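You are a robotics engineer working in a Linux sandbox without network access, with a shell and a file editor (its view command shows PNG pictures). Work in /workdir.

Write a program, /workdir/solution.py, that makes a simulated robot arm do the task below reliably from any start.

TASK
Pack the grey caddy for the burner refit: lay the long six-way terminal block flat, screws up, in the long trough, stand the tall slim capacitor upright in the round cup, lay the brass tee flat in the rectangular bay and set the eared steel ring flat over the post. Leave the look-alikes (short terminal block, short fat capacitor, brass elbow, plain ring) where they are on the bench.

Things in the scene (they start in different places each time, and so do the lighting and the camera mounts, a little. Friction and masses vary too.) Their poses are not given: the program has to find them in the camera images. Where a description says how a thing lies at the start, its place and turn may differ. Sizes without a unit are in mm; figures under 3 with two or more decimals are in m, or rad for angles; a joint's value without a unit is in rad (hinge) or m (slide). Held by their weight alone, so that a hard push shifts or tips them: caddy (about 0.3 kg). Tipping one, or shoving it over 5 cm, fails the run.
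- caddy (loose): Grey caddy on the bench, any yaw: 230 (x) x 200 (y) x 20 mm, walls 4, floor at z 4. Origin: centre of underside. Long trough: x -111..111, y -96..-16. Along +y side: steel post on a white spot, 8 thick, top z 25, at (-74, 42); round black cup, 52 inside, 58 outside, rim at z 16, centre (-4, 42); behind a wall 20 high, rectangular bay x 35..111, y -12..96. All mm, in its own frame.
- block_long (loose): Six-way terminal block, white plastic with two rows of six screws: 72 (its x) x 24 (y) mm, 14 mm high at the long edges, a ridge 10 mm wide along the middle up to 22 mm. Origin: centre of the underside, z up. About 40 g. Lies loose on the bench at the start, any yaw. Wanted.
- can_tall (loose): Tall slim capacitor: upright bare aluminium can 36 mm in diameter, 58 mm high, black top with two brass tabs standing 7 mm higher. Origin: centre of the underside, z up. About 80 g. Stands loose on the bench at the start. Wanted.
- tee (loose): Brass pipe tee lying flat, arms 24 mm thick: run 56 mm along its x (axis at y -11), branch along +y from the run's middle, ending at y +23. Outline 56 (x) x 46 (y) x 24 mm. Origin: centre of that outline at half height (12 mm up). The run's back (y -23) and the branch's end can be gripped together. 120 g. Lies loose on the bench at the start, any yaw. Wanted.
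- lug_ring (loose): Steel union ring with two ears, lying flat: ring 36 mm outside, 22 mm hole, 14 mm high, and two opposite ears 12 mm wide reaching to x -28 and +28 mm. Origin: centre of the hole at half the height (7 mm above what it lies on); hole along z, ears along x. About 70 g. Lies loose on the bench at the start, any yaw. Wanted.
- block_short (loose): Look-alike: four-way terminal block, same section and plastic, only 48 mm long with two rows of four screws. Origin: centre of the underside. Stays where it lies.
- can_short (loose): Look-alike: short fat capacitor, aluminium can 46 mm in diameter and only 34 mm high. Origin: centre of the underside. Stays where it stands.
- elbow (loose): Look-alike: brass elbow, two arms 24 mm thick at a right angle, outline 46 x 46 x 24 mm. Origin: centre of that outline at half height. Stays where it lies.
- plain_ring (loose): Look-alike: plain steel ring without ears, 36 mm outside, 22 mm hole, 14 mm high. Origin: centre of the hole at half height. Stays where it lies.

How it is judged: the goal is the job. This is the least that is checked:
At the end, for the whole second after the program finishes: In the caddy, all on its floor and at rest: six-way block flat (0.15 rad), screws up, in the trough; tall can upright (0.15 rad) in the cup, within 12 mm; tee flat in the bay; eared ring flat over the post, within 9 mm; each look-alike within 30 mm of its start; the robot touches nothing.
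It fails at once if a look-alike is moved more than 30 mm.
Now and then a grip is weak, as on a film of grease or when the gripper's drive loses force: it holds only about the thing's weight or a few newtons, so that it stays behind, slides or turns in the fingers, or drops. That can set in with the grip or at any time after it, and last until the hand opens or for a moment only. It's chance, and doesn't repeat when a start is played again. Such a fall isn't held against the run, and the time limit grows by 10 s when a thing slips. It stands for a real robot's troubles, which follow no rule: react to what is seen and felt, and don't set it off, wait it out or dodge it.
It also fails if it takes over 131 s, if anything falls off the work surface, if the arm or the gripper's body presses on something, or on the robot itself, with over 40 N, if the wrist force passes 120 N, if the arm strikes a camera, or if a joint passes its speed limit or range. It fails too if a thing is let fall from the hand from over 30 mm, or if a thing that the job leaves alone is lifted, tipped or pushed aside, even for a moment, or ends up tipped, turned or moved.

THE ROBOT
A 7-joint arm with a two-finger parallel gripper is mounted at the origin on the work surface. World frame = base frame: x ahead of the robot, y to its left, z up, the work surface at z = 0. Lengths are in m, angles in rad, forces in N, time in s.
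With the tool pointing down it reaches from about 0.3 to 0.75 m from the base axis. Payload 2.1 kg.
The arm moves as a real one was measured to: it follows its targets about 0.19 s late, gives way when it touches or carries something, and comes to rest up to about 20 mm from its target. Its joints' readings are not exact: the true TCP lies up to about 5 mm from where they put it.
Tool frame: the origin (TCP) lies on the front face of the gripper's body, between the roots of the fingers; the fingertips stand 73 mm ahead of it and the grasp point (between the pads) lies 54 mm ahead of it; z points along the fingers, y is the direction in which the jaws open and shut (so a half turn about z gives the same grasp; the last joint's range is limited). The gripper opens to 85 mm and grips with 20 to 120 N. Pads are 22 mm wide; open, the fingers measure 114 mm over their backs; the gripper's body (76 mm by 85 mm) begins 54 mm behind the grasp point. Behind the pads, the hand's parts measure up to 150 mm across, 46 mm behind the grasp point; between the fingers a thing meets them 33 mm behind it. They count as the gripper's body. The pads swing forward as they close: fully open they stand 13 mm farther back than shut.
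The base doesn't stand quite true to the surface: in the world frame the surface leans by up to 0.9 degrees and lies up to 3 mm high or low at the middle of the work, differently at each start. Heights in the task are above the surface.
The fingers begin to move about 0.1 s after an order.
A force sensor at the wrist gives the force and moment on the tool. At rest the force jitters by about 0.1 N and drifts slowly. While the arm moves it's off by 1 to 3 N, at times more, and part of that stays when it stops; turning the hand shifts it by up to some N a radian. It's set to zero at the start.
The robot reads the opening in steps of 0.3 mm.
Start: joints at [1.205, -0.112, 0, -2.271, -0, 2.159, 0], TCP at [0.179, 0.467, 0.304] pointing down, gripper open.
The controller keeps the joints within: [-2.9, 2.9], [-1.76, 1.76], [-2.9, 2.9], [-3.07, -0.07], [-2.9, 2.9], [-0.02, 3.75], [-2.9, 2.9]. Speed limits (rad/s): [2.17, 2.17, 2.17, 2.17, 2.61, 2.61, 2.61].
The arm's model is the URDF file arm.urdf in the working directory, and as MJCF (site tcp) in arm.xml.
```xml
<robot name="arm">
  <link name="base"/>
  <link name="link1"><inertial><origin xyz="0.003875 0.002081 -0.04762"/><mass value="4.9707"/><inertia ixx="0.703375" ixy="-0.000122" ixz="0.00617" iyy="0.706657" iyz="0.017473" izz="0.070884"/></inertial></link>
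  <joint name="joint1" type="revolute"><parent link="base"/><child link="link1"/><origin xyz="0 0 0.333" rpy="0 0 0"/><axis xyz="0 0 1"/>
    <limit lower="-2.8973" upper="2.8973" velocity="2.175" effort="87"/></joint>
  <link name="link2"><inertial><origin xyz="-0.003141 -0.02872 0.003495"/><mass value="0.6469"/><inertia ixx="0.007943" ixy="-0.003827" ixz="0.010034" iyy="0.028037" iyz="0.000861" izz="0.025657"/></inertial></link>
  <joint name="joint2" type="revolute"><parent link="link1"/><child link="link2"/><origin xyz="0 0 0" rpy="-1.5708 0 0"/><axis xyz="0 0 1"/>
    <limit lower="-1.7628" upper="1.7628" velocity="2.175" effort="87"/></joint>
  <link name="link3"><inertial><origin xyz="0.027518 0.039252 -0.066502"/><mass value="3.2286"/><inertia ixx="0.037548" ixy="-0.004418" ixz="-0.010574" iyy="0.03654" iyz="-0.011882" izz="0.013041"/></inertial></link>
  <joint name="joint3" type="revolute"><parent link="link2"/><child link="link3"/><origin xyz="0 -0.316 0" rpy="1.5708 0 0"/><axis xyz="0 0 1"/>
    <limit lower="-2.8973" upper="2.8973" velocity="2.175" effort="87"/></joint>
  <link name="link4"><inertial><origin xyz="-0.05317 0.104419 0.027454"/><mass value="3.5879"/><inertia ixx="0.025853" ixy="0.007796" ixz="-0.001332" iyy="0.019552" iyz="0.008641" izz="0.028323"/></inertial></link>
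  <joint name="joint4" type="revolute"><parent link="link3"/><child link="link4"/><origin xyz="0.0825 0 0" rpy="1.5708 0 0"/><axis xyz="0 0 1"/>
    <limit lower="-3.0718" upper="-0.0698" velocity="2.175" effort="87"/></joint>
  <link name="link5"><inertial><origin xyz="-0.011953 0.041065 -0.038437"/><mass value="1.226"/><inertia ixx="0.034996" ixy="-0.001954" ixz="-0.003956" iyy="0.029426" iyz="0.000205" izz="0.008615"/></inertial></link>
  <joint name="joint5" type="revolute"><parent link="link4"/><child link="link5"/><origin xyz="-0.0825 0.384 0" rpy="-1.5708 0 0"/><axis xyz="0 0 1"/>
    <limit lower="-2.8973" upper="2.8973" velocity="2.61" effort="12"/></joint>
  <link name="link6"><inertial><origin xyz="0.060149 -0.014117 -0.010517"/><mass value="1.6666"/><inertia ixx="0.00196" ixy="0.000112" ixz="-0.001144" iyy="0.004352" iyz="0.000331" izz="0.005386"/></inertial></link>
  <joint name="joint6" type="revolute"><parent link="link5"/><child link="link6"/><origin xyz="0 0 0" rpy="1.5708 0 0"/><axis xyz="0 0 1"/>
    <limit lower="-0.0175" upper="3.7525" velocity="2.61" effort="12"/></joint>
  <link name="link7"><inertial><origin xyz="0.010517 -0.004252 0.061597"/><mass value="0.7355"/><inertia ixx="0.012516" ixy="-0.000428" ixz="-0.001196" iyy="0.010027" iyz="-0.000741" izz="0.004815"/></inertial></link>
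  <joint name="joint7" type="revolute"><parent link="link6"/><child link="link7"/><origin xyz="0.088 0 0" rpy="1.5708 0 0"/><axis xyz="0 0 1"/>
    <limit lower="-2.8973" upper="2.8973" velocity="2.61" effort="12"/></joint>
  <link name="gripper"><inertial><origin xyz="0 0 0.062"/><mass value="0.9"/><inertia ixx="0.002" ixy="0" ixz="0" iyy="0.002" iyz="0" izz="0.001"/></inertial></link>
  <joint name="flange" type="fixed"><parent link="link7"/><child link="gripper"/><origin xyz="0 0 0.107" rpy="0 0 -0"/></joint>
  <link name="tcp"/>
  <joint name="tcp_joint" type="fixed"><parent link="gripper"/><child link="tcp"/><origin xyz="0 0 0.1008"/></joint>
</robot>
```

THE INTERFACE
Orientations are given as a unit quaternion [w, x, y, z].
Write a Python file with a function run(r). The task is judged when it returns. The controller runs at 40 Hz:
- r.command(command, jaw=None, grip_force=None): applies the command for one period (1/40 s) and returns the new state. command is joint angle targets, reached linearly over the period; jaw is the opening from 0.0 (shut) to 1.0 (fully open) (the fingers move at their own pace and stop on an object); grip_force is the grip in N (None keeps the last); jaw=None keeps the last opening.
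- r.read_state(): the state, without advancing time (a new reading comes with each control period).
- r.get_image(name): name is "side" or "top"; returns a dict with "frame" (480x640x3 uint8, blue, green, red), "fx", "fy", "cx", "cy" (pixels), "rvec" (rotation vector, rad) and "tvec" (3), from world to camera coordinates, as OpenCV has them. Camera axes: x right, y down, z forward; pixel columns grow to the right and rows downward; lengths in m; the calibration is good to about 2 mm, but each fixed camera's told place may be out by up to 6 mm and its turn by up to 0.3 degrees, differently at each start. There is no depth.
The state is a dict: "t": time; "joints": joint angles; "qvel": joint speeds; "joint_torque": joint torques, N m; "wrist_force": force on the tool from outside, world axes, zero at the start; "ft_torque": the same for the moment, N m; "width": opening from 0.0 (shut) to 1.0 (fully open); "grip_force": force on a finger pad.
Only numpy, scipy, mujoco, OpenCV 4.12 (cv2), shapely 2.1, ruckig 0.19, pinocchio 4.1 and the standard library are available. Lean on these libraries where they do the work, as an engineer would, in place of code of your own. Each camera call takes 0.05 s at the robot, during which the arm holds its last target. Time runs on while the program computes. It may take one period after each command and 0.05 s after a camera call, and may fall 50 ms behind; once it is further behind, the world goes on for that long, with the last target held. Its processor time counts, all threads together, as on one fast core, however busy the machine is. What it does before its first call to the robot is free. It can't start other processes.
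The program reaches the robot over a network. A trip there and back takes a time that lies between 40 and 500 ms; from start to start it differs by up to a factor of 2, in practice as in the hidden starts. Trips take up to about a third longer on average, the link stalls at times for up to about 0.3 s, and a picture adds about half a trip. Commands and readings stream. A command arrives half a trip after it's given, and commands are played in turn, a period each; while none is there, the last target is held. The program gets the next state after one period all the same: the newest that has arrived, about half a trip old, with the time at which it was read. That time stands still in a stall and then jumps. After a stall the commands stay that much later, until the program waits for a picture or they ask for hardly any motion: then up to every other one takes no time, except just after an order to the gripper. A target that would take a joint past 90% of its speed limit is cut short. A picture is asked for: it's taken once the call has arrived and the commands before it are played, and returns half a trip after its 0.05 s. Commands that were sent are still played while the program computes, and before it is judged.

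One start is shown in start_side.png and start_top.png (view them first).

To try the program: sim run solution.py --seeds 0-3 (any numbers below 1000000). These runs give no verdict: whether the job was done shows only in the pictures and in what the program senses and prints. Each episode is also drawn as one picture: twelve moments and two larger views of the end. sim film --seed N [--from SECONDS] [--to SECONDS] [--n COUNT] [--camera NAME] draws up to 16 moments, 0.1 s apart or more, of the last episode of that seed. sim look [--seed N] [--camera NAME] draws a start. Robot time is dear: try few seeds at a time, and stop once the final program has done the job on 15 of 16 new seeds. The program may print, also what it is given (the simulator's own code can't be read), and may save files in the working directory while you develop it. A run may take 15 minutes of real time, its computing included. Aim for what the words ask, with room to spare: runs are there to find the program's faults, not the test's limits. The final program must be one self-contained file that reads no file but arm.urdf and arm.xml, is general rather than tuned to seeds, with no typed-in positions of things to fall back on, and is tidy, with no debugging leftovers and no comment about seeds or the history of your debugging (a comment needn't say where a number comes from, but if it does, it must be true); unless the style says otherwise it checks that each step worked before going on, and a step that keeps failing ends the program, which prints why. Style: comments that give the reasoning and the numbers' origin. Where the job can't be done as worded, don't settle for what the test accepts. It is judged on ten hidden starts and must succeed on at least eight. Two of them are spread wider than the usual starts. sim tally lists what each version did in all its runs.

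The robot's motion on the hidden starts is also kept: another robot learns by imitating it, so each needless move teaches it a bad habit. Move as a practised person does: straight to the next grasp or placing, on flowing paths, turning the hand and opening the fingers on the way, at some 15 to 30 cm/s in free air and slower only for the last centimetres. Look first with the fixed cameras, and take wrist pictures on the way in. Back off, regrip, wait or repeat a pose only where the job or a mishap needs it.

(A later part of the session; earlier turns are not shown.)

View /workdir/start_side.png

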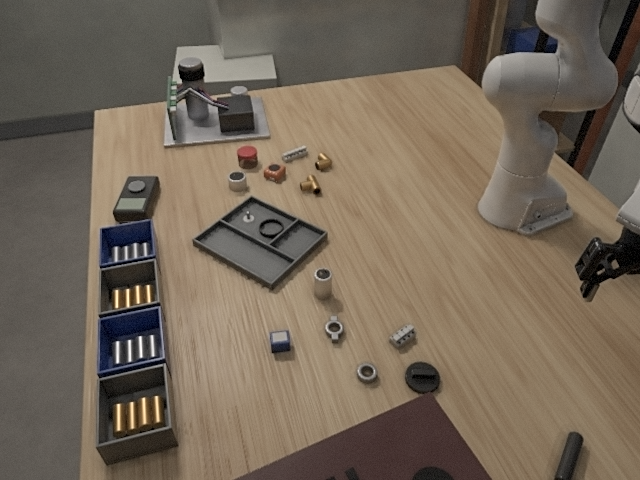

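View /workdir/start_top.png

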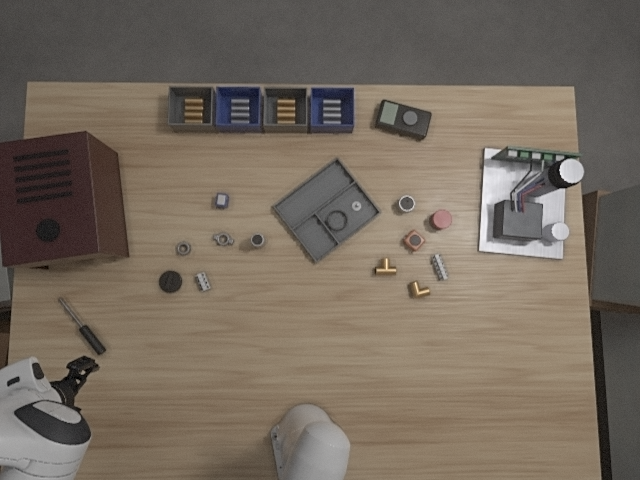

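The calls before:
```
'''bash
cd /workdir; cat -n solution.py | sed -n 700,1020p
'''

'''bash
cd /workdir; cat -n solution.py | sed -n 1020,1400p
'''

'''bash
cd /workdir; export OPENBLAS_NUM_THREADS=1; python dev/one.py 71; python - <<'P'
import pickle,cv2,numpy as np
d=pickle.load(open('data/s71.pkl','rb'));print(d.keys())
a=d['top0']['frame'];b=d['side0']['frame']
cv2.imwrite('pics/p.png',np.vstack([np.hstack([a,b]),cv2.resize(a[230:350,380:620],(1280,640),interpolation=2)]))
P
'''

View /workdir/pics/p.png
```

```text
   700	        down_from = max(arrived - np.searchsorted(down, top - max(clear, goal[2] + 4 * MM)), len(up) - 5, 0)
   701	        ticks = np.arange(max(across_from + len(across), down_from + len(down)))
   702	
   703	        def spread(steps, first):
   704	            return np.interp(ticks - first + 1, np.arange(len(steps) + 1), np.append(0, steps))
   705	
   706	        poses = start + np.outer(spread(across, across_from) / length, change)
   707	        poses[:, 2] = start[2] + spread(up, 0) - spread(down, down_from)
   708	        return poses
   709	
   710	    def brake(self):
   711	        """Come to rest from the present speed within 0.3 s."""
   712	        pace = self.pace
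   713	        for share in np.linspace(1, 0, 12):
   714	            self.step(self.pose + share * pace)
   715	
   716	    def watch_grip(self):
   717	        """Note a weak grip, and stop as soon as the fingers close on nothing."""
   718	        self.slipped |= self.state['grip_force'] < self.GRIP / 2 or abs(self.opening - self.holding) > 3 * MM
   719	        if self.opening < 3 * MM:
   720	            self.holding, self.load = None, 0.
   721	            self.brake()
   722	            raise Mishap('it slipped out of the fingers')
   723	
   724	    def follow(self, poses, clear, jaw=None, touched=None):
   725	        """Play poses, setting the fingers to `jaw` once above `clear`. True if a touch ended it early."""
   726	        self.steering = True
   727	        for pose in poses:
   728	            if jaw is not None and min(pose[2], self.actual()[2]) > clear - 5 * MM:
   729	                self.jaw = jaw
   730	            sinking = pose[2] < min(self.pose[2], clear)
   731	            self.step(pose)
   732	            if self.holding:
   733	                self.watch_grip()
   734	            if sinking and (touched or self.bumped)():
   735	                self.rest_here()
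   736	                return True
   737	        return False
   738	
   739	    def bumped(self):
   740	        """The force reading wanders by up to 3 N on the move, so a touch is a quick rise of more."""
   741	        return self.forces[-1] > min(np.median(self.forces) + 4, 12)
   742	
   743	    def rest_here(self):
   744	        """Give up the rest of a descent and leave the hand at the height it has reached."""
   745	        self.pose[2] = self.actual()[2]
   746	        self.q, self.rate = joints_for(self.pose, self.q), np.zeros(7)
   747	        self.past.extend([self.q] * len(self.past))
   748	        self.steering = False
   749	
   750	    def creep(self, start, lowest):
   751	        return start - np.outer(np.arange(1, (start[2] - lowest) / (self.CREEP * DT) + 1), (0, 0, self.CREEP * DT, 0, 0))
   752	
   753	    def go_down_to(self, goal, clear, jaw=None, feel=False):
   754	        """Travel to `goal`; with `feel`, creep from 5 mm above it to 12 mm below. True on a touch."""
   755	        lowest = goal[2] - 12 * MM * feel
   756	        path = self.arc(goal + (0, 0, 5 * MM * feel, 0, 0), clear, self.CREEP * feel)
   757	        touched = self.follow(np.vstack([path, self.creep(path[-1], lowest)]), clear, jaw)
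   758	        if touched and self.pose[2] > goal[2] + 5 * MM:
   759	            # Too early: it may have been a jolt in the reading, so go on gently until the force stays.
   760	            free = np.median(self.forces)
   761	            onward = self.creep(self.pose, lowest)
   762	            onward[:, [0, 1, 3, 4]] += np.outer(np.minimum(np.arange(1, len(onward) + 1) / 12, 1),
   763	                                                (goal - self.pose)[[0, 1, 3, 4]])
   764	            touched = self.follow(onward, np.inf, touched=lambda: min(list(self.forces)[-4:]) > min(free, 3) + 5)
   765	        if feel and not touched:
   766	            self.rest_here()
   767	        return touched
   768	
   769	
   770	# ---------------------------------------------------------------- calibration
   771	
   772	class Calibration:
   773	    """Kalman filter over the errors of the cameras, the bench and the joint readings."""
   774	
   775	    TOP, SIDE, BENCH, JOINTS = slice(0, 6), slice(6, 12), slice(12, 15), slice(15, 22)
   776	    # About half the bounds the task gives: 6 mm and 0.3 degrees per camera, 3 mm and 0.9 degrees
   777	    # for the bench, and joint errors that add up to 5 mm at the TCP.
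   778	    SPREAD = np.array([.003] * 12 + [.002, .008, .008] + [.003] * 7)
   779	    MIDDLE = .5     # x of the middle of the work, where the bench's height is bounded
   780	
   781	    def __init__(self, shots):
   782	        self.shots = shots
   783	        self.errors = np.zeros(len(self.SPREAD))
   784	        self.covariance = np.diag(self.SPREAD ** 2)
   785	
   786	    def camera(self, name, errors=None):
   787	        errors = self.errors if errors is None else errors
   788	        return Camera(self.shots[name], errors[self.TOP if name == 'top' else self.SIDE])
   789	
   790	    def plane(self, errors=None):
   791	        height, along_x, along_y = (self.errors if errors is None else errors)[self.BENCH]
   792	        return np.array([height - self.MIDDLE * along_x, along_x, along_y])
   793	
   794	    def bench_height(self, xy, errors=None):
   795	        return self.plane(errors) @ (1, xy[0], xy[1])
   796	
   797	    def tool(self, q, errors=None):
   798	        return tool_frame(q + (self.errors if errors is None else errors)[self.JOINTS])
   799	
   800	    def place(self, sighting, errors=None):
   801	        return self.camera('top', errors).on_plane(sighting.pixel, self.plane(errors), sighting.height)
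   802	
   803	    def tip_error(self, q):
   804	        """From where the readings put the fingertips to where they are."""
   805	        return self.tool(q).act(TIP) - tool_frame(q).act(TIP)
   806	
   807	    def update(self, residual, noise):
   808	        """Take in a measurement whose `residual(errors)` should be zero, unless it is 3.5 sigma off."""
   809	        miss = np.atleast_1d(residual(self.errors))
   810	        slope = np.column_stack([(residual(self.errors + d) - miss) / 1e-5 for d in 1e-5 * np.eye(len(self.errors))])
   811	        trust = np.linalg.inv(slope @ self.covariance @ slope.T + noise ** 2 * np.eye(len(miss)))
   812	        if miss @ trust @ miss > 3.5 ** 2:
   813	            return False
   814	        gain = self.covariance @ slope.T @ trust
   815	        self.errors = self.errors - gain @ miss
   816	        self.covariance = self.covariance - gain @ slope @ self.covariance
   817	        return True
   818	
   819	    # The noises below are a little above the scatter measured on pictures of this bench.
   820	
   821	    def saw_twice(self, sighting, side_pixel):
   822	        return self.update(lambda e: self.camera('side', e).project(self.place(sighting, e)) - side_pixel, .5)
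   823	
   824	    def saw_hand(self, name, frame, q, opening):
   825	        """Clean matches score 3 (cap) or 2 (gripper); dark things behind lower the score and the trust."""
   826	        if name == 'top':
   827	            link, shape, point, below, noise = wrist_frame, CAP, CAP_CENTRE, None, .22 * 3 ** 2
   828	        else:   # the white wrist overhangs the gripper's upper part
   829	            link, shape, point, below, noise = tool_frame, hand_shape(opening), PAD_ROOT, CRANKS, .5 * 2 ** 2
   830	        match = find_dark_outline(frame, self.camera(name), shape, link(q + self.errors[self.JOINTS]), point, below)
   831	        return match is not None and self.update(
   832	            lambda e: self.camera(name, e).project(link(q + e[self.JOINTS]).act(point)) - match[0],
   833	            noise / match[1] ** 2)
   834	
   835	    def saw_moved(self, taken, put):
   836	        """A part keeps its place along the pads while carried. Both are (joints, sighting)."""
   837	        def residual(errors):
   838	            before, after = (self.tool(q, errors).actInv(self.place(seen, errors)) for q, seen in (taken, put))
   839	            return np.array([after[0] - before[0], after[1]])     # and the jaws centre it
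   840	        return self.update(residual, 1.2 * MM)
   841	
   842	    def tip_height(self, q, errors=None):
   843	        tip = self.tool(q, errors).act(TIP)
   844	        return tip[2] - self.bench_height(tip, errors)
   845	
   846	    def felt(self, q, height):
   847	        """The fingers touched the ground with their shut tips' place `height` above the bench."""
   848	        return self.update(lambda e: self.tip_height(q, e) - height, .7 * MM)
   849	
   850	    def felt_step(self, taken, put, step):
   851	        """A part taken at joints `taken` touched down at joints `put`, on ground higher by `step`."""
   852	        return self.update(lambda e: self.tip_height(put, e) - self.tip_height(taken, e) - step, MM)
   853	
   854	
   855	# ---------------------------------------------------------------- the job
   856	
   857	# A place is kept as a pixel of the top picture and the height seen there, so that it gains from
   858	# every later correction of the calibration.
   859	Sighting = namedtuple('Sighting', 'shape pixel height yaw')
   860	Carry = namedtuple('Carry', 'taken put troubled')   # (joints, sighting) at the grasp; joints at the release
   861	# Where the hand takes a part: its place and yaw in the part's frame, the width gripped, the
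   862	# fingertips' height over the underside, a handicap (rad of wrist turn) for second choices, and
   863	# the hand's yaw in the caddy. Shutting along the caddy's y leaves the fingers most room there.
   864	Grasp = namedtuple('Grasp', 'offset yaw width height handicap in_caddy', defaults=[0])
   865	
   866	CAN_WIDTH = 36 * MM
   867	LOW = 3 * MM    # flat parts are gripped as deep as the bench's uncertain height allows
   868	GRASPS = {
   869	    SHAPES['block']: [Grasp((x * MM, 0), 0, 24 * MM, LOW, abs(x) / 20) for x in (0, -14, 14)]
   870	                     + [Grasp((0, 0), np.pi / 2, 72 * MM, LOW, 6, np.pi / 2)],
   871	    SHAPES['tee']: [Grasp((0, 0), 0, 46 * MM, LOW, 0), Grasp((0, -9 * MM), np.pi / 2, 56 * MM, LOW, 4)],
   872	    # Up to 0.4 rad askew the pads still miss the ears.
   873	    SHAPES['ring']: [Grasp((0, 0), yaw, 36 * MM, LOW, 2 * abs(yaw)) for yaw in (0, -.4, .4)]
   874	                    + [Grasp((0, 0), np.pi / 2, 56 * MM, LOW, 4)],
   875	    # Above its centre of mass, and so that the fingers stay over the caddy's walls.
   876	    SHAPES['can']: [Grasp((0, 0), yaw, 36 * MM, 22 * MM, 0) for yaw in np.arange(12) * np.pi / 12],
   877	    UPTURNED_CAN: [Grasp((0, 0), yaw, 36 * MM, 29 * MM, 0) for yaw in np.arange(12) * np.pi / 12],
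   878	    # 17 mm is over the walls and still just under the can's widest line.
   879	    LYING_CAN: [Grasp((x * MM, 0), 0, 36 * MM, z * MM, abs(x) / 10 + z / 5) for x in (0, -12, 12) for z in (8, 17)],
   880	}
   881	# Middle of each part's place in the caddy's frame.
   882	HOME = {'block': (0, -56 * MM), 'tee': (73 * MM, 42 * MM), 'ring': (-74 * MM, 42 * MM), 'can': (-4 * MM, 42 * MM)}
   883	WEIGHT = {'block': .4, 'tee': 1.2, 'ring': .7, 'can': .8}
   884	COMPARTMENT = {'block': box(-111, 111, -96, -16, 0, 0), 'tee': box(35, 111, -12, 96, 0, 0)}
   885	FITTINGS = [*(box(*wall, 0, 20) for wall in WALLS), disc(-4, 42, 16, 29), disc(-74, 42, 25, 4)]
   886	FLOOR = 4 * MM
   887	FINGER = 14.5 * MM          # thickness: (114 - 85) / 2
   888	CLUTTER_HEIGHT = 50 * MM    # the odds and ends on the bench look lower than the 58 mm can
   889	SEEN = -.35                 # the highest cost of a fit that still counts as the part being there
   890	TRIES = 6
   891	
   892	
   893	class Job:
   894	    def __init__(self, robot):
   895	        self.arm = Arm(robot)
   896	        shots = {name: self.arm.picture(name) for name in ('top', 'side')}
   897	        self.calibration = Calibration(shots)
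   898	        top, side = (self.view(name, shot) for name, shot in shots.items())
   899	        caddy = top.find_caddy().pose
   900	        self.caddy = self.sighting(top, CADDY, caddy)
   901	        self.match_caddy(top, side, caddy)
   902	        free = ~grown(top.silhouette(CADDY, self.pose_of(self.caddy)), 7) & (top.seen > 0)
   903	        poses = top.find_parts(free, side)
   904	        if missing := [name for name in HOME if name not in poses]:
   905	            raise Failure(f'not found on the bench: {", ".join(missing)}')
   906	        for name, pose in poses.items():
   907	            free &= ~grown(top.silhouette(SHAPES[name], pose), 7)
   908	        self.clutter_pixels, self.clutter, self.fixtures = top.find_clutter(free)
   909	        self.parts = {name: self.sighting(top, SHAPES[name], pose) for name, pose in poses.items()}
   910	        self.first_caddy, self.first_parts = self.caddy, dict(self.parts)
   911	        self.first_views = {'top': top, 'side': side}
   912	        self.match_parts(side)
   913	        self.hand_seen = False
   914	        self.packed = set()
   915	        self.unchecked = {}     # the carries of parts that are put down but not yet seen in place
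   916	        self.doubtful = set()   # to be found again before anything else is done
   917	        self.suspect = set()    # perhaps hit by a falling part, or only hidden by it: looked at in the end
   918	
   919	    # ---- looking
   920	
   921	    def view(self, name, shot):
   922	        camera = self.calibration.camera(name)
   923	        hidden = arm_mask(np.array(self.arm.state['joints']), camera)
   924	        return View(shot['frame'], camera, self.calibration.plane(), hidden)
   925	
   926	    def later_view(self, name, shot):
   927	        """A view that knows the empty caddy; one from above also follows the caddy if it was nudged."""
   928	        view = self.view(name, shot)
   929	        if name == 'top' and self.visible(view, self.caddy) > .7:
   930	            fit = view.fit(CADDY, self.pose_of(self.caddy))
   931	            if fit.cost < -1.5 and np.abs((fit.pose - self.pose_of(self.caddy)) * (1, 1, .1, 0)).max() > 2 * MM:
   932	                self.caddy = self.sighting(view, CADDY, fit.pose)
   933	        view.expect_caddy(self.pose_of(self.caddy), self.first_views[name], self.pose_of(self.first_caddy))
   934	        return view
   935	
   936	    def visible(self, view, sighting):
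   937	        area = view.silhouette(sighting.shape, self.pose_of(sighting))
   938	        return view.seen[area].sum() / max(area.sum(), 1)
   939	
   940	    @staticmethod
   941	    def sighting(top, shape, pose):
   942	        return Sighting(shape, top.project(np.array([0, 0, shape.mark]), pose), shape.mark + pose[3], pose[2])
   943	
   944	    def pose_of(self, sighting):
   945	        return np.array([*self.calibration.place(sighting)[:2], sighting.yaw, sighting.height - sighting.shape.mark])
   946	
   947	    def refresh(self, name, view):
   948	        view.camera, view.plane = self.calibration.camera(name), self.calibration.plane()
   949	
   950	    def match_caddy(self, top, side, caddy):
   951	        """Bring the two cameras to agree, first on the caddy, which is hard to mistake."""
   952	        fit = side.fit(CADDY, caddy, 8, 12)
   953	        for end in np.array([(-80 * MM, 0, CADDY.mark), (80 * MM, 0, CADDY.mark)]):
   954	            self.calibration.saw_twice(self.caddy._replace(pixel=top.project(end, caddy)), side.project(end, fit.pose))
   955	        self.refresh('top', top)
   956	        self.refresh('side', side)
   957	
   958	    def match_parts(self, side):
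   959	        for part in self.parts.values():
   960	            self.refresh('side', side)
   961	            fit = side.fit(part.shape, self.pose_of(part))
   962	            if fit.cost < -.7:      # else something stands in front of it
   963	                self.calibration.saw_twice(part, side.project(np.array([0, 0, part.shape.mark]), fit.pose))
   964	
   965	    def look_at_hand(self, *names):
   966	        """Pictures with the arm at rest; returns the last. Only the first is sure of the fingers' opening."""
   967	        opening = self.arm.opening
   968	        for name in names:
   969	            shot = self.arm.picture(name)
   970	            self.hand_seen |= self.calibration.saw_hand(name, shot['frame'], np.array(self.arm.state['joints']), opening)
   971	        return shot
   972	
   973	    def at_home(self, name, shape, pose):
   974	        caddy = self.pose_of(self.caddy)
   975	        if shape is not SHAPES[name] or pose[3] > FLOOR + 6 * MM:
   976	            return False
   977	        if name in COMPARTMENT:
   978	            return ground_plan(COMPARTMENT[name], caddy).buffer(2 * MM).contains(ground_plan(shape.points, pose))
   979	        return np.linalg.norm(pose[:2] - self.home(name)) < 9 * MM     # the play is 7 or 8 mm
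   980	
   981	    def check_packed(self, camera, shot):
   982	        """Look for the parts put down lately where they should be, as far as they are in view."""
   983	        if not self.unchecked:
   984	            return
   985	        view = self.later_view(camera, shot)
   986	        for name in list(self.unchecked):
   987	            part = self.parts[name]
   988	            if self.visible(view, part) < .9 or camera == 'side' and name != 'can':    # the can may hide the others
   989	                continue
   990	            carry, fit = self.unchecked.pop(name), view.fit(part.shape, self.pose_of(part))
   991	            print('   check', camera, name, round(fit.cost, 2), ((fit.pose - self.pose_of(part)) * 1e3).round(1))
   992	            if fit.cost > SEEN * (1 if carry.troubled else .5) or not self.at_home(name, part.shape, fit.pose):
   993	                self.doubtful.add(name)
   994	            elif camera == 'top' and fit.cost < -1 and not carry.troubled:
   995	                self.calibration.saw_moved(carry.taken, (carry.put, self.sighting(view, part.shape, fit.pose)))
   996	
   997	    def stand_aside(self, area):
   998	        """Make the shortest withdrawal that shows both cameras an area of the bench, or most of it."""
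   999	        arm = self.arm
  1000	        rim = np.array([(*xy, 0) for xy in area.exterior.segmentize(.02).coords])
  1001	        cameras = [self.calibration.camera(name) for name in ('top', 'side')]
  1002	        pixels = [np.clip(camera.project(rim), 0, (639, 479)).astype(int).T for camera in cameras]
  1003	
  1004	        def hidden(spot):
  1005	            q = joints_for(spot, arm.q)
  1006	            return sum(arm_mask(q, camera)[v, u].mean() for camera, (u, v) in zip(cameras, pixels))
  1007	
  1008	        wrist = np.clip(arm.pose[3] - np.arctan2(arm.pose[1], arm.pose[0]), -2.4, 2.4)
  1009	        spots = [np.array([*turned((reach, 0), bearing), .13, bearing + wrist, 0])
  1010	                 for reach in (.33, .45) for bearing in np.arange(-1.2, 1.3, .2)]
  1011	        spot = min(spots, key=lambda spot: 3 * hidden(spot) + np.linalg.norm(spot[:2] - arm.pose[:2]))
  1012	        arm.follow(arm.arc(spot, self.clear_height(spot)), -np.inf)
  1013	        arm.settle(5 * MM)
  1014	
  1015	    def in_both_views(self, side, cost, sighting):
  1016	        """Weigh a find by the side picture, which also tells if it lies on top of something."""
  1017	        if self.visible(side, sighting) < .8:
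  1018	            return cost, sighting
  1019	        shape, fits = sighting.shape, []
  1020	        for lift in np.arange(0, 25, 4) * MM:
```

```text
  1020	        for lift in np.arange(0, 25, 4) * MM:
  1021	            raised = sighting._replace(height=sighting.height + lift)
  1022	            start = self.pose_of(raised)
  1023	            fit = side.fit(shape, start, 2)
  1024	            if np.linalg.norm((fit.pose - start)[:2]) < 4 * MM:
  1025	                # Glare can make a false height look good, so lying on the ground gets a head start.
  1026	                fits.append((cost + min(fit.cost + (lift > 4 * MM), 0), raised))
  1027	        return min([(cost, sighting), *fits], key=lambda find: find[0])
  1028	
  1029	    def find_again(self, name):
  1030	        """Find a part wherever it has got to, looking near its last known place first."""
  1031	        last, seated = Point(self.pose_of(self.parts[name])[:2]), name in self.packed
  1032	        shapes = [SHAPES[name]]
  1033	        if name == 'can':
  1034	            shapes += [LYING_CAN] if seated else [LYING_CAN, UPTURNED_CAN]
  1035	        for radius in (.12, .3):
  1036	            self.stand_aside(last.buffer(radius))
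  1037	            top, side = (self.later_view(camera, self.arm.picture(camera)) for camera in ('top', 'side'))
  1038	            top.seen[grown(self.clutter_pixels, 5)] = 0
  1039	            self.recheck_others(top, name)
  1040	            caddy = ground_plan(CADDY.points, self.pose_of(self.caddy))
  1041	            finds = [(fit.cost, self.sighting(top, shape, fit.pose)) for fit, shape in
  1042	                     top.find_stray(shapes, lambda pose: FLOOR * caddy.contains(Point(pose[:2])))]
  1043	            if not seated:
  1044	                finds = [self.in_both_views(side, *find) for find in finds]
  1045	            cost, part = min(finds, key=lambda find: find[0], default=(0, None))
  1046	            print('   stray', [(round(float(c), 2), [SHAPES[name], LYING_CAN, UPTURNED_CAN].index(p.shape), (self.pose_of(p) * 1e3).round().tolist()) for c, p in finds])
  1047	            at_home = finds and self.at_home(name, part.shape, self.pose_of(part))
  1048	            # Only a clear sight of it elsewhere outweighs having felt it go into its place.
  1049	            if cost < (SEEN if at_home else 3 * SEEN if seated else 1.5 * SEEN):
  1050	                self.parts[name] = part
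  1051	                self.unchecked.pop(name, None)
  1052	                self.packed = self.packed | {name} if at_home else self.packed - {name}
  1053	                return
  1054	        raise Failure(f'the {name} is nowhere to be seen, or lies so that it is not recognised')
  1055	
  1056	    def recheck_others(self, top, lost):
  1057	        """A falling part may have shoved others. Follow them, and blank them out of the picture."""
  1058	        for name, part in self.parts.items():
  1059	            if name == lost:
  1060	                continue
  1061	            pose = self.pose_of(part)
  1062	            if self.visible(top, part) > .9:
  1063	                fit = top.fit(part.shape, pose, 12)
  1064	                if fit.cost < 2 * SEEN:
  1065	                    pose = fit.pose
  1066	                    self.parts[name] = self.sighting(top, part.shape, pose)
  1067	                if name in self.packed and (fit.cost > SEEN or not self.at_home(name, part.shape, pose)):
  1068	                    self.suspect.add(name)
  1069	            top.seen[grown(top.silhouette(part.shape, pose), 3)] = 0
  1070	
  1071	    # ---- planning
  1072	
  1073	    def home(self, name):
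  1074	        caddy = self.pose_of(self.caddy)
  1075	        return caddy[:2] + turned(HOME[name], caddy[2])
  1076	
  1077	    def obstacles(self, but):
  1078	        """(ground plan, height) of everything loose except the named part."""
  1079	        things = [(plan, CLUTTER_HEIGHT) for plan in self.clutter]
  1080	        for name, part in self.parts.items():
  1081	            if name != but:
  1082	                pose = self.pose_of(part)
  1083	                tabs = 7 * MM * ('can' in name)
  1084	                things.append((ground_plan(part.shape.points, pose), pose[3] + part.shape.height + tabs))
  1085	        caddy = self.pose_of(self.caddy)
  1086	        return things + [(ground_plan(fitting, caddy), fitting[:, 2].max()) for fitting in FITTINGS]
  1087	
  1088	    def clear_height(self, goal, but=None):
  1089	        """Height, by the joint readings, that passes 15 mm over everything near the way to `goal`."""
  1090	        way = LineString([self.arm.pose[:2], goal[:2]])
  1091	        tallest = max((height for plan, height in self.obstacles(but) if plan.distance(way) < 60 * MM), default=0)
  1092	        return self.for_arm(goal[:2], tallest + 15 * MM, goal[3])[2]
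  1093	
  1094	    def for_arm(self, xy, height, yaw, tilt=0.):
  1095	        """The pose by the joint readings that puts the fingertips `height` above the bench at `xy`."""
  1096	        pose = np.array([xy[0], xy[1], self.calibration.bench_height(xy) + height, yaw, tilt])
  1097	        pose[:3] -= self.calibration.tip_error(joints_for(pose, self.arm.q))
  1098	        return pose
  1099	
  1100	    def hand_place(self):
  1101	        """Where the fingertips truly are: xy, height above the bench, yaw."""
  1102	        tip = self.calibration.tool(np.array(self.arm.state['joints'])).act(TIP)
  1103	        return tip[:2], tip[2] - self.calibration.bench_height(tip), self.arm.actual()[3]
  1104	
  1105	    @staticmethod
  1106	    def wrist_yaws(xy, yaw):
  1107	        """The yaws half a turn apart that leave the last joint 0.3 rad from its stops."""
  1108	        bearing = np.arctan2(xy[1], xy[0])
  1109	        return [a for a in yaw + np.pi * np.arange(-6, 7) if abs(bearing - a) < 2.6]
  1110	
  1111	    def room(self, obstacles, xy, yaw, grasp, base):
  1112	        """The least gap from the hand, shut on a part, to anything beside it; negative if they overlap."""
  1113	        def both_sides(half_x, reach):
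  1114	            near = grasp.width / MM / 2
  1115	            left, right = (ground_plan(box(-half_x, half_x, s * near, s * (near + reach), 0, 0), (*xy, yaw))
  1116	                           for s in (1, -1))
  1117	            return left.union(right)
  1118	
  1119	        fingers, knuckles = both_sides(11, FINGER / MM), both_sides(14, 33)     # the latter from 50 mm up
  1120	        tips = base + grasp.height
  1121	        pairs = [(knuckles if height > tips + 50 * MM else fingers, plan) for plan, height in obstacles if height > tips]
  1122	        gaps = [hand.distance(plan) or -hand.intersection(plan).area / (22 * MM) for hand, plan in pairs]
  1123	        # Fixtures may be as tall as the whole hand, and as the nose that juts from the wrist above it.
  1124	        nearby = turned((self.fixtures[np.abs(self.fixtures - xy).max(1) < .2] - xy).T, -yaw).T
  1125	        to_hand = np.hypot(*np.maximum(np.abs(nearby) - (38 * MM, 70 * MM), 0).T)
  1126	        to_nose = np.hypot(*(nearby - (45 * MM, -45 * MM)).T) - 35 * MM
  1127	        return min(*gaps, np.minimum(to_hand, to_nose).min(initial=1) + 5 * MM)     # blur grows them by 5 mm
  1128	
  1129	    def plan(self, name):
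  1130	        """The grasp with room around it and the least turning: (grasp, room, yaw to take, yaw to put)."""
  1131	        pose, obstacles = self.pose_of(self.parts[name]), self.obstacles(name)
  1132	        home, options = self.home(name), []
  1133	        for grasp in GRASPS[self.parts[name].shape]:
  1134	            xy = pose[:2] + turned(grasp.offset, pose[2])
  1135	            for take in self.wrist_yaws(xy, pose[2] + grasp.yaw):
  1136	                room = self.room(obstacles, xy, take, grasp, pose[3])
  1137	                crowding = max(0, 14 * MM - room) / (3 * MM) + 10 * (room < 4 * MM)
  1138	                for put in self.wrist_yaws(home, take if name == 'can' else self.caddy.yaw + grasp.in_caddy):
  1139	                    cost = abs(take - self.arm.pose[3]) + abs(put - take) + grasp.handicap + crowding
  1140	                    options.append((cost, grasp, room, take, put))
  1141	        return min(options, key=lambda option: option[0])[1:]
  1142	
  1143	    def next_part(self):
  1144	        """The name and plan of the part to go next; one that is hemmed in waits for its neighbours.
  1145	
  1146	        Block and tee have the roomy places, so they go first, the nearer one leading, and where
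  1147	        they land sharpens the aim for the ring. The can goes last, as nothing need then be lifted over it.
  1148	        """
  1149	        def rank(name):
  1150	            distance = np.linalg.norm(self.pose_of(self.parts[name])[:2] - self.arm.pose[:2])
  1151	            return name == 'can', name == 'ring', distance
  1152	
  1153	        left = sorted((name for name in HOME if name not in self.packed), key=rank)
  1154	        for name in left:
  1155	            if self.pose_of(self.parts[name])[3] > FLOOR / 2:    # fallen into the caddy, it is in the others' way
  1156	                return name, self.plan(name)
  1157	
  1158	        plans = []
  1159	        for name in left:
  1160	            plans.append((name, self.plan(name)))
  1161	            if plans[-1][1][1] > 8 * MM:
  1162	                break
  1163	        return max(plans, key=lambda plan: plan[1][1])
  1164	
  1165	    # ---- handling
  1166	
  1167	    def look_from_above(self, goal, jaw):
  1168	        """Until the cameras have seen the hand it may be 15 mm off: too much to go down on a part."""
  1169	        arm = self.arm
  1170	        above = goal.copy()
  1171	        above[2] = clear = self.clear_height(goal) + 20 * MM
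  1172	        way = np.linspace(arm.pose[:2], goal[:2], 30)
  1173	        if np.linalg.norm(self.fixtures[::4, None] - way, axis=2).min(initial=1) < .1:
  1174	            clear = max(clear, arm.pose[2])     # stay high while passing a fixture
  1175	        arm.follow(arm.arc(above, clear - 20 * MM), -np.inf, jaw)
  1176	        arm.settle(4 * MM)
  1177	        self.look_at_hand('side', 'top')
  1178	
  1179	    def take(self, name, grasp, room, yaw):
  1180	        """Grip a part. Returns where its middle is from the hand (tool x, across) and the tips' height on it."""
  1181	        arm, part = self.arm, self.parts[name]
  1182	        jaw = min(grasp.width + np.clip(room, 10 * MM, 22 * MM), FULL_OPENING)
  1183	
  1184	        def goal():
  1185	            pose = self.pose_of(part)
  1186	            return self.for_arm(pose[:2] + turned(grasp.offset, pose[2]),
  1187	                                pose[3] + grasp.height - setback(grasp.width), yaw)
  1188	
  1189	        if not self.hand_seen:
  1190	            self.look_from_above(goal(), jaw)
  1191	        base = self.pose_of(part)[3]
  1192	        if arm.go_down_to(goal(), self.clear_height(goal()), jaw):
  1193	            height = self.hand_place()[1] + setback(jaw) - base
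  1194	            if height < 5 * MM:     # the ground is higher than thought; the pads need room to swing forward
  1195	                self.calibration.felt(np.array(arm.state['joints']), base - setback(jaw))
  1196	                arm.pose[2] += LOW + setback(jaw) - setback(grasp.width)
  1197	            elif height > part.shape.height + 5 * MM or part is self.first_parts[name]:
  1198	                raise Mishap(f'a finger met something {height / MM:.0f} mm above the ground')
  1199	            else:   # a fallen part may lie against a wall, and is worth a try wherever the fingers reach it
  1200	                arm.pose[2] += 2 * MM + setback(jaw) - setback(grasp.width)
  1201	        arm.settle()
  1202	        print('   at grasp', ((arm.actual() - arm.pose) * 1e3).round(1), 'room', round(room * 1e3), grasp.yaw)
  1203	
  1204	        arm.jaw, arm.steering = 0, False
  1205	        arm.step(arm.pose)
  1206	        self.check_packed('top', self.look_at_hand('side', 'top'))
  1207	        arm.step(arm.pose)
  1208	        if not self.firm_grip():
  1209	            print(f'{arm.state["t"]:5.1f} s: {name}: the grip is weak, taking a new one')
  1210	            self.open_hand(jaw)
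  1211	            arm.jaw = 0
  1212	            self.firm_grip()
  1213	        self.check_width(name, grasp.width, jaw)
  1214	        xy, height, yaw = self.hand_place()
  1215	        along = turned(self.pose_of(part)[:2] - xy, -yaw)[0]
  1216	        across = -turned(grasp.offset, part.yaw - yaw)[1]       # the jaws centre what they grip
  1217	        print('   gripped', round(arm.opening * 1e3, 1), round(arm.state['grip_force']), (turned(self.pose_of(part)[:2] - xy, -yaw) * 1e3).round(1), round(height * 1e3, 1))
  1218	        return np.array([along, across]), height - base
  1219	
  1220	    def check_width(self, name, width, jaw):
  1221	        """The part is in the hand if the fingers stand at its width, less the 3 mm that the pads give."""
  1222	        arm, opening = self.arm, self.arm.opening
  1223	        if not -6 * MM < opening - width < 4 * MM:
  1224	            self.open_hand(max(jaw, opening + 10 * MM))
  1225	            raise Mishap(f'the fingers shut on {opening / MM:.0f} mm')
  1226	        arm.holding, arm.load, arm.slipped = opening, WEIGHT[name], False
  1227	
  1228	    def firm_grip(self):
  1229	        arm = self.arm
  1230	        return arm.hold(lambda: arm.state['grip_force'] > arm.GRIP * .7 or arm.opening < 3 * MM, .8)
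  1231	
  1232	    def open_hand(self, jaw, meanwhile=None):
  1233	        arm = self.arm
  1234	        arm.jaw, arm.holding, arm.load = min(jaw, FULL_OPENING), None, 0.
  1235	        arm.step(arm.pose)
  1236	        if meanwhile:
  1237	            meanwhile()
  1238	        if not arm.hold(lambda: arm.opening > arm.jaw - 2 * MM, 2):
  1239	            raise Failure('the fingers do not open')
  1240	
  1241	    def set_down(self, name, xy, yaw, middle, height, ground, tilt=0.):
  1242	        """Carry the part to `xy` and lower it until it touches; returns how much too high that was."""
  1243	        arm = self.arm
  1244	        goal = self.for_arm(xy - turned(middle, yaw), ground + height, yaw, tilt)
  1245	        try:
  1246	            arm.go_down_to(goal, self.clear_height(goal, name) + height, feel=True)
  1247	        except Mishap:
  1248	            # Where it fell is the first place to look. The fingers take some 0.5 s to shut and be read.
  1249	            self.assume(name, tool_frame(arm.past[-1]).act(TIP)[:2], 0, 0)
  1250	            raise
  1251	        print('   at place', ((arm.actual() - goal) * 1e3).round(1))
  1252	        return arm.actual()[2] - goal[2]
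  1253	
  1254	    def assume(self, name, xy, yaw, ground):
  1255	        """Record where a part is taken to be without having seen it there."""
  1256	        shape = SHAPES[name]
  1257	        mark = np.append(xy, self.calibration.bench_height(xy) + ground + shape.mark)
  1258	        self.parts[name] = Sighting(shape, self.calibration.camera('top').project(mark), ground + shape.mark, yaw)
  1259	
  1260	    def free_spot(self, but):
  1261	        """A clear place to lay the can with its axis towards the side camera: (xy, yaw of the axis).
  1262	
  1263	        The axis has to lie across the arm's reach, or tilting along it would stretch the wrist
  1264	        straight, where the joints have to spin.
  1265	        """
  1266	        obstacles, spots = self.obstacles(but), []
  1267	        for xy in np.mgrid[.3:.63:.03, -.36:.16:.03].reshape(2, -1).T:
  1268	            towards = self.calibration.camera('side').centre[:2] - xy
  1269	            yaw = np.arctan2(towards[1], towards[0])
  1270	            if .38 < np.hypot(*xy) < .66 and yaw - np.arctan2(xy[1], xy[0]) > .95:
  1271	                sweep = LineString([xy + turned((x, 0), yaw) for x in (-.08, .08)])
  1272	                gap = min(sweep.distance(plan) - (.03 if height < .03 else .08) for plan, height in obstacles)
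  1273	                spots.append((min(gap, .02) - .02 * np.linalg.norm(xy - self.arm.pose[:2]), xy, yaw))
  1274	        gap, xy, yaw = max(spots, key=lambda spot: spot[0])
  1275	        if gap < -.02:
  1276	            raise Failure('there is no room on the bench to stand the can up')
  1277	        return xy, yaw
  1278	
  1279	    def quarter_turn(self, xy, yaw, tilt, tips_before, tips_after):
  1280	        """With the open fingers either side of the can, lean the hand, grip, and swing it to the opposite lean."""
  1281	        arm = self.arm
  1282	        arm.follow(arm.arc(self.for_arm(xy, tips_before, yaw, tilt), -np.inf), -np.inf)
  1283	        arm.settle()
  1284	        arm.jaw, arm.steering = 0, False
  1285	        self.firm_grip()
  1286	        self.check_width('can', CAN_WIDTH, CAN_WIDTH + 10 * MM)
  1287	        self.set_down('can', xy, yaw, np.zeros(2), tips_after, 0, -tilt)
  1288	        self.open_hand(CAN_WIDTH + 10 * MM)
  1289	
  1290	    def stand_can_up(self, grasp, room, take):
  1291	        """Bring a fallen can to a free spot and turn it upright there. The fingers stay beside it
  1292	        throughout, so that it cannot roll off."""
  1293	        arm, lying = self.arm, self.parts['can'].shape is LYING_CAN
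  1294	        middle, height = self.take('can', grasp, room, take)
  1295	        xy, axis = self.free_spot('can')
  1296	        yaw = min((axis, axis - np.pi), key=lambda a: abs(a - take))
  1297	        self.set_down('can', xy, yaw, middle, height, 0)
  1298	        self.open_hand(CAN_WIDTH + 8 * MM)
  1299	        self.assume('can', xy, yaw, 0)
  1300	        if lying:   # the end that faces the side camera is black if it is the top, else bare metal
  1301	            side = self.view('side', arm.picture('side'))
  1302	            end = side.project(disc(0, 0, 0, 9)[:, [2, 0, 1]] + (29 * MM, 0, 18 * MM), (*xy, axis, 0))
  1303	            u, v = np.rint(end).astype(int).T
  1304	            to_top = axis if np.median(side.feat[v, u, 0] - side.light[v, u]) < -.5 else axis + np.pi
  1305	            print('   end', np.median(side.feat[v, u, 0] - side.light[v, u]))
  1306	        else:       # laid down with the fingertips 7 mm past its axis, 29 mm from either end
  1307	            to_top = yaw
  1308	            self.quarter_turn(xy - turned((7 * MM, 0), yaw), yaw, np.pi / 4, 36 * MM, 11 * MM)
  1309	            xy = xy - turned((7 * MM, 0), yaw)
  1310	        # Leaning over its top end. Tips 11 mm up keep the pads' corners off the bench.
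  1311	        self.quarter_turn(xy, yaw, np.pi / 4 * np.cos(to_top - yaw), 11 * MM, 29 * MM)
  1312	        print(f'{arm.state["t"]:5.1f} s: can stood up')
  1313	
  1314	    def pack(self, name, grasp, room, take, put):
  1315	        arm, part = self.arm, self.parts[name]
  1316	        middle, height = self.take(name, grasp, room, take)
  1317	        taken, release = (np.array(arm.state['joints']), part), grasp.width + 10 * MM
  1318	        high = self.set_down(name, self.home(name), put, middle, height, FLOOR)
  1319	        if name == 'ring' and high > 13 * MM:
  1320	            # It cannot slide that far in the fingers, so it stands on the post. Let go there, it
  1321	            # would fall against a wall; back on the bench it can be taken anew.
  1322	            back = self.pose_of(self.first_parts[name])[:2]
  1323	            yaw = min(self.wrist_yaws(back, take), key=lambda a: abs(a - put))
  1324	            self.set_down(name, back, yaw, middle, height, 0)
  1325	            self.open_hand(release)
  1326	            self.assume(name, back, 0, 0)
  1327	            raise Mishap('it would not go over the post')
  1328	        # The cup's rim, the lowest thing to land on, is 12 mm up. A part that was seen raised may
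  1329	        # have been gripped higher than thought.
  1330	        seated = -8 * MM < high < 8 * MM + max(0, self.pose_of(part)[3] - FLOOR)
  1331	        if seated and not arm.slipped and part is self.first_parts[name]:
  1332	            self.calibration.felt_step(taken[0], np.array(arm.state['joints']), FLOOR - self.pose_of(part)[3])
  1333	        self.open_hand(release, lambda: self.look_at_hand('top'))
  1334	        self.assume(name, self.home(name), part.yaw + put - take, FLOOR)
  1335	        if not seated:
  1336	            raise Mishap(f'it touched down {high / MM:.0f} mm off the floor')
  1337	        self.packed.add(name)
  1338	        self.unchecked[name] = Carry(taken, np.array(arm.state['joints']),
  1339	                                     arm.slipped or part is not self.first_parts[name])
  1340	        print(f'{arm.state["t"]:5.1f} s: {name} put in its place')
  1341	
  1342	    def withdraw(self):
  1343	        """Lift the hand clear, which also shows the side camera the can."""
  1344	        arm = self.arm
  1345	        goal = arm.pose.copy()
  1346	        goal[2] = max(goal[2], self.clear_height(goal) + 60 * MM)
  1347	        arm.follow(arm.arc(goal, -np.inf), -np.inf)
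  1348	        arm.settle(5 * MM)
  1349	        self.check_packed('side', arm.picture('side'))
  1350	        # For a part that the cameras never got to see, a firm carry and a touch at the right height will do.
  1351	        self.doubtful |= self.suspect | {name for name, carry in self.unchecked.items() if carry.troubled}
  1352	        self.unchecked, self.suspect = {}, set()
  1353	
  1354	    def run(self):
  1355	        tries = Counter()
  1356	        while len(self.packed) < len(HOME):
  1357	            name, plan = self.next_part()
  1358	            tries[name] += 1
  1359	            if tries[name] > TRIES:
  1360	                raise Failure(f'the {name} is still not in its place after {TRIES} tries')
  1361	            try:
  1362	                if self.parts[name].shape is not SHAPES[name]:
  1363	                    self.stand_can_up(*plan[:3])
  1364	                    self.doubtful.add(name)
  1365	                else:
  1366	                    self.pack(name, *plan)
  1367	            except Mishap as mishap:
  1368	                print(f'{self.arm.state["t"]:5.1f} s: {name}: {mishap}')
  1369	                self.doubtful.add(name)
  1370	            if len(self.packed) == len(HOME):
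  1371	                self.withdraw()
  1372	            while self.doubtful:
  1373	                name = self.doubtful.pop()
  1374	                self.find_again(name)
  1375	                print(f'{self.arm.state["t"]:5.1f} s: {name} found', 'in' if name in self.packed else 'out of', 'its place')
  1376	        print(f'{self.arm.state["t"]:5.1f} s: all four parts are packed')
  1377	
  1378	
  1379	def run(r):
  1380	    try:
  1381	        Job(r).run()
  1382	    except Failure as failure:
  1383	        print(f'stopped: {failure}')
```

```text
[[396. 187. 206. 403. 184. 413. 243.  98. 481.]
 [149. 194. 231. 240. 270. 272. 281. 320. 287.]]
[[-0.66 -0.62 -1.95  0.   -1.19  0.   -4.57  0.    0.  ]
 [-1.11 -1.04 -3.99 -1.35 -1.65  0.   -3.21  0.    0.  ]
 [-1.71 -0.17 -0.52  0.   -0.99  0.    0.   -0.28  0.  ]
 [-3.62 -0.79  0.    0.   -1.57  0.    0.    0.    0.  ]
 [-1.69  0.   -2.03 -4.11 -1.87 -1.76 -1.41 -1.15 -0.35]
 [-1.78  0.   -1.33 -2.93 -0.49 -3.32 -0.99 -0.75 -1.03]]
[[243. 241.]
 [190. 232.]]
[[-2.42 -1.45]
 [-1.89 -2.38]]
dict_keys(['top0', 'side0'])
```

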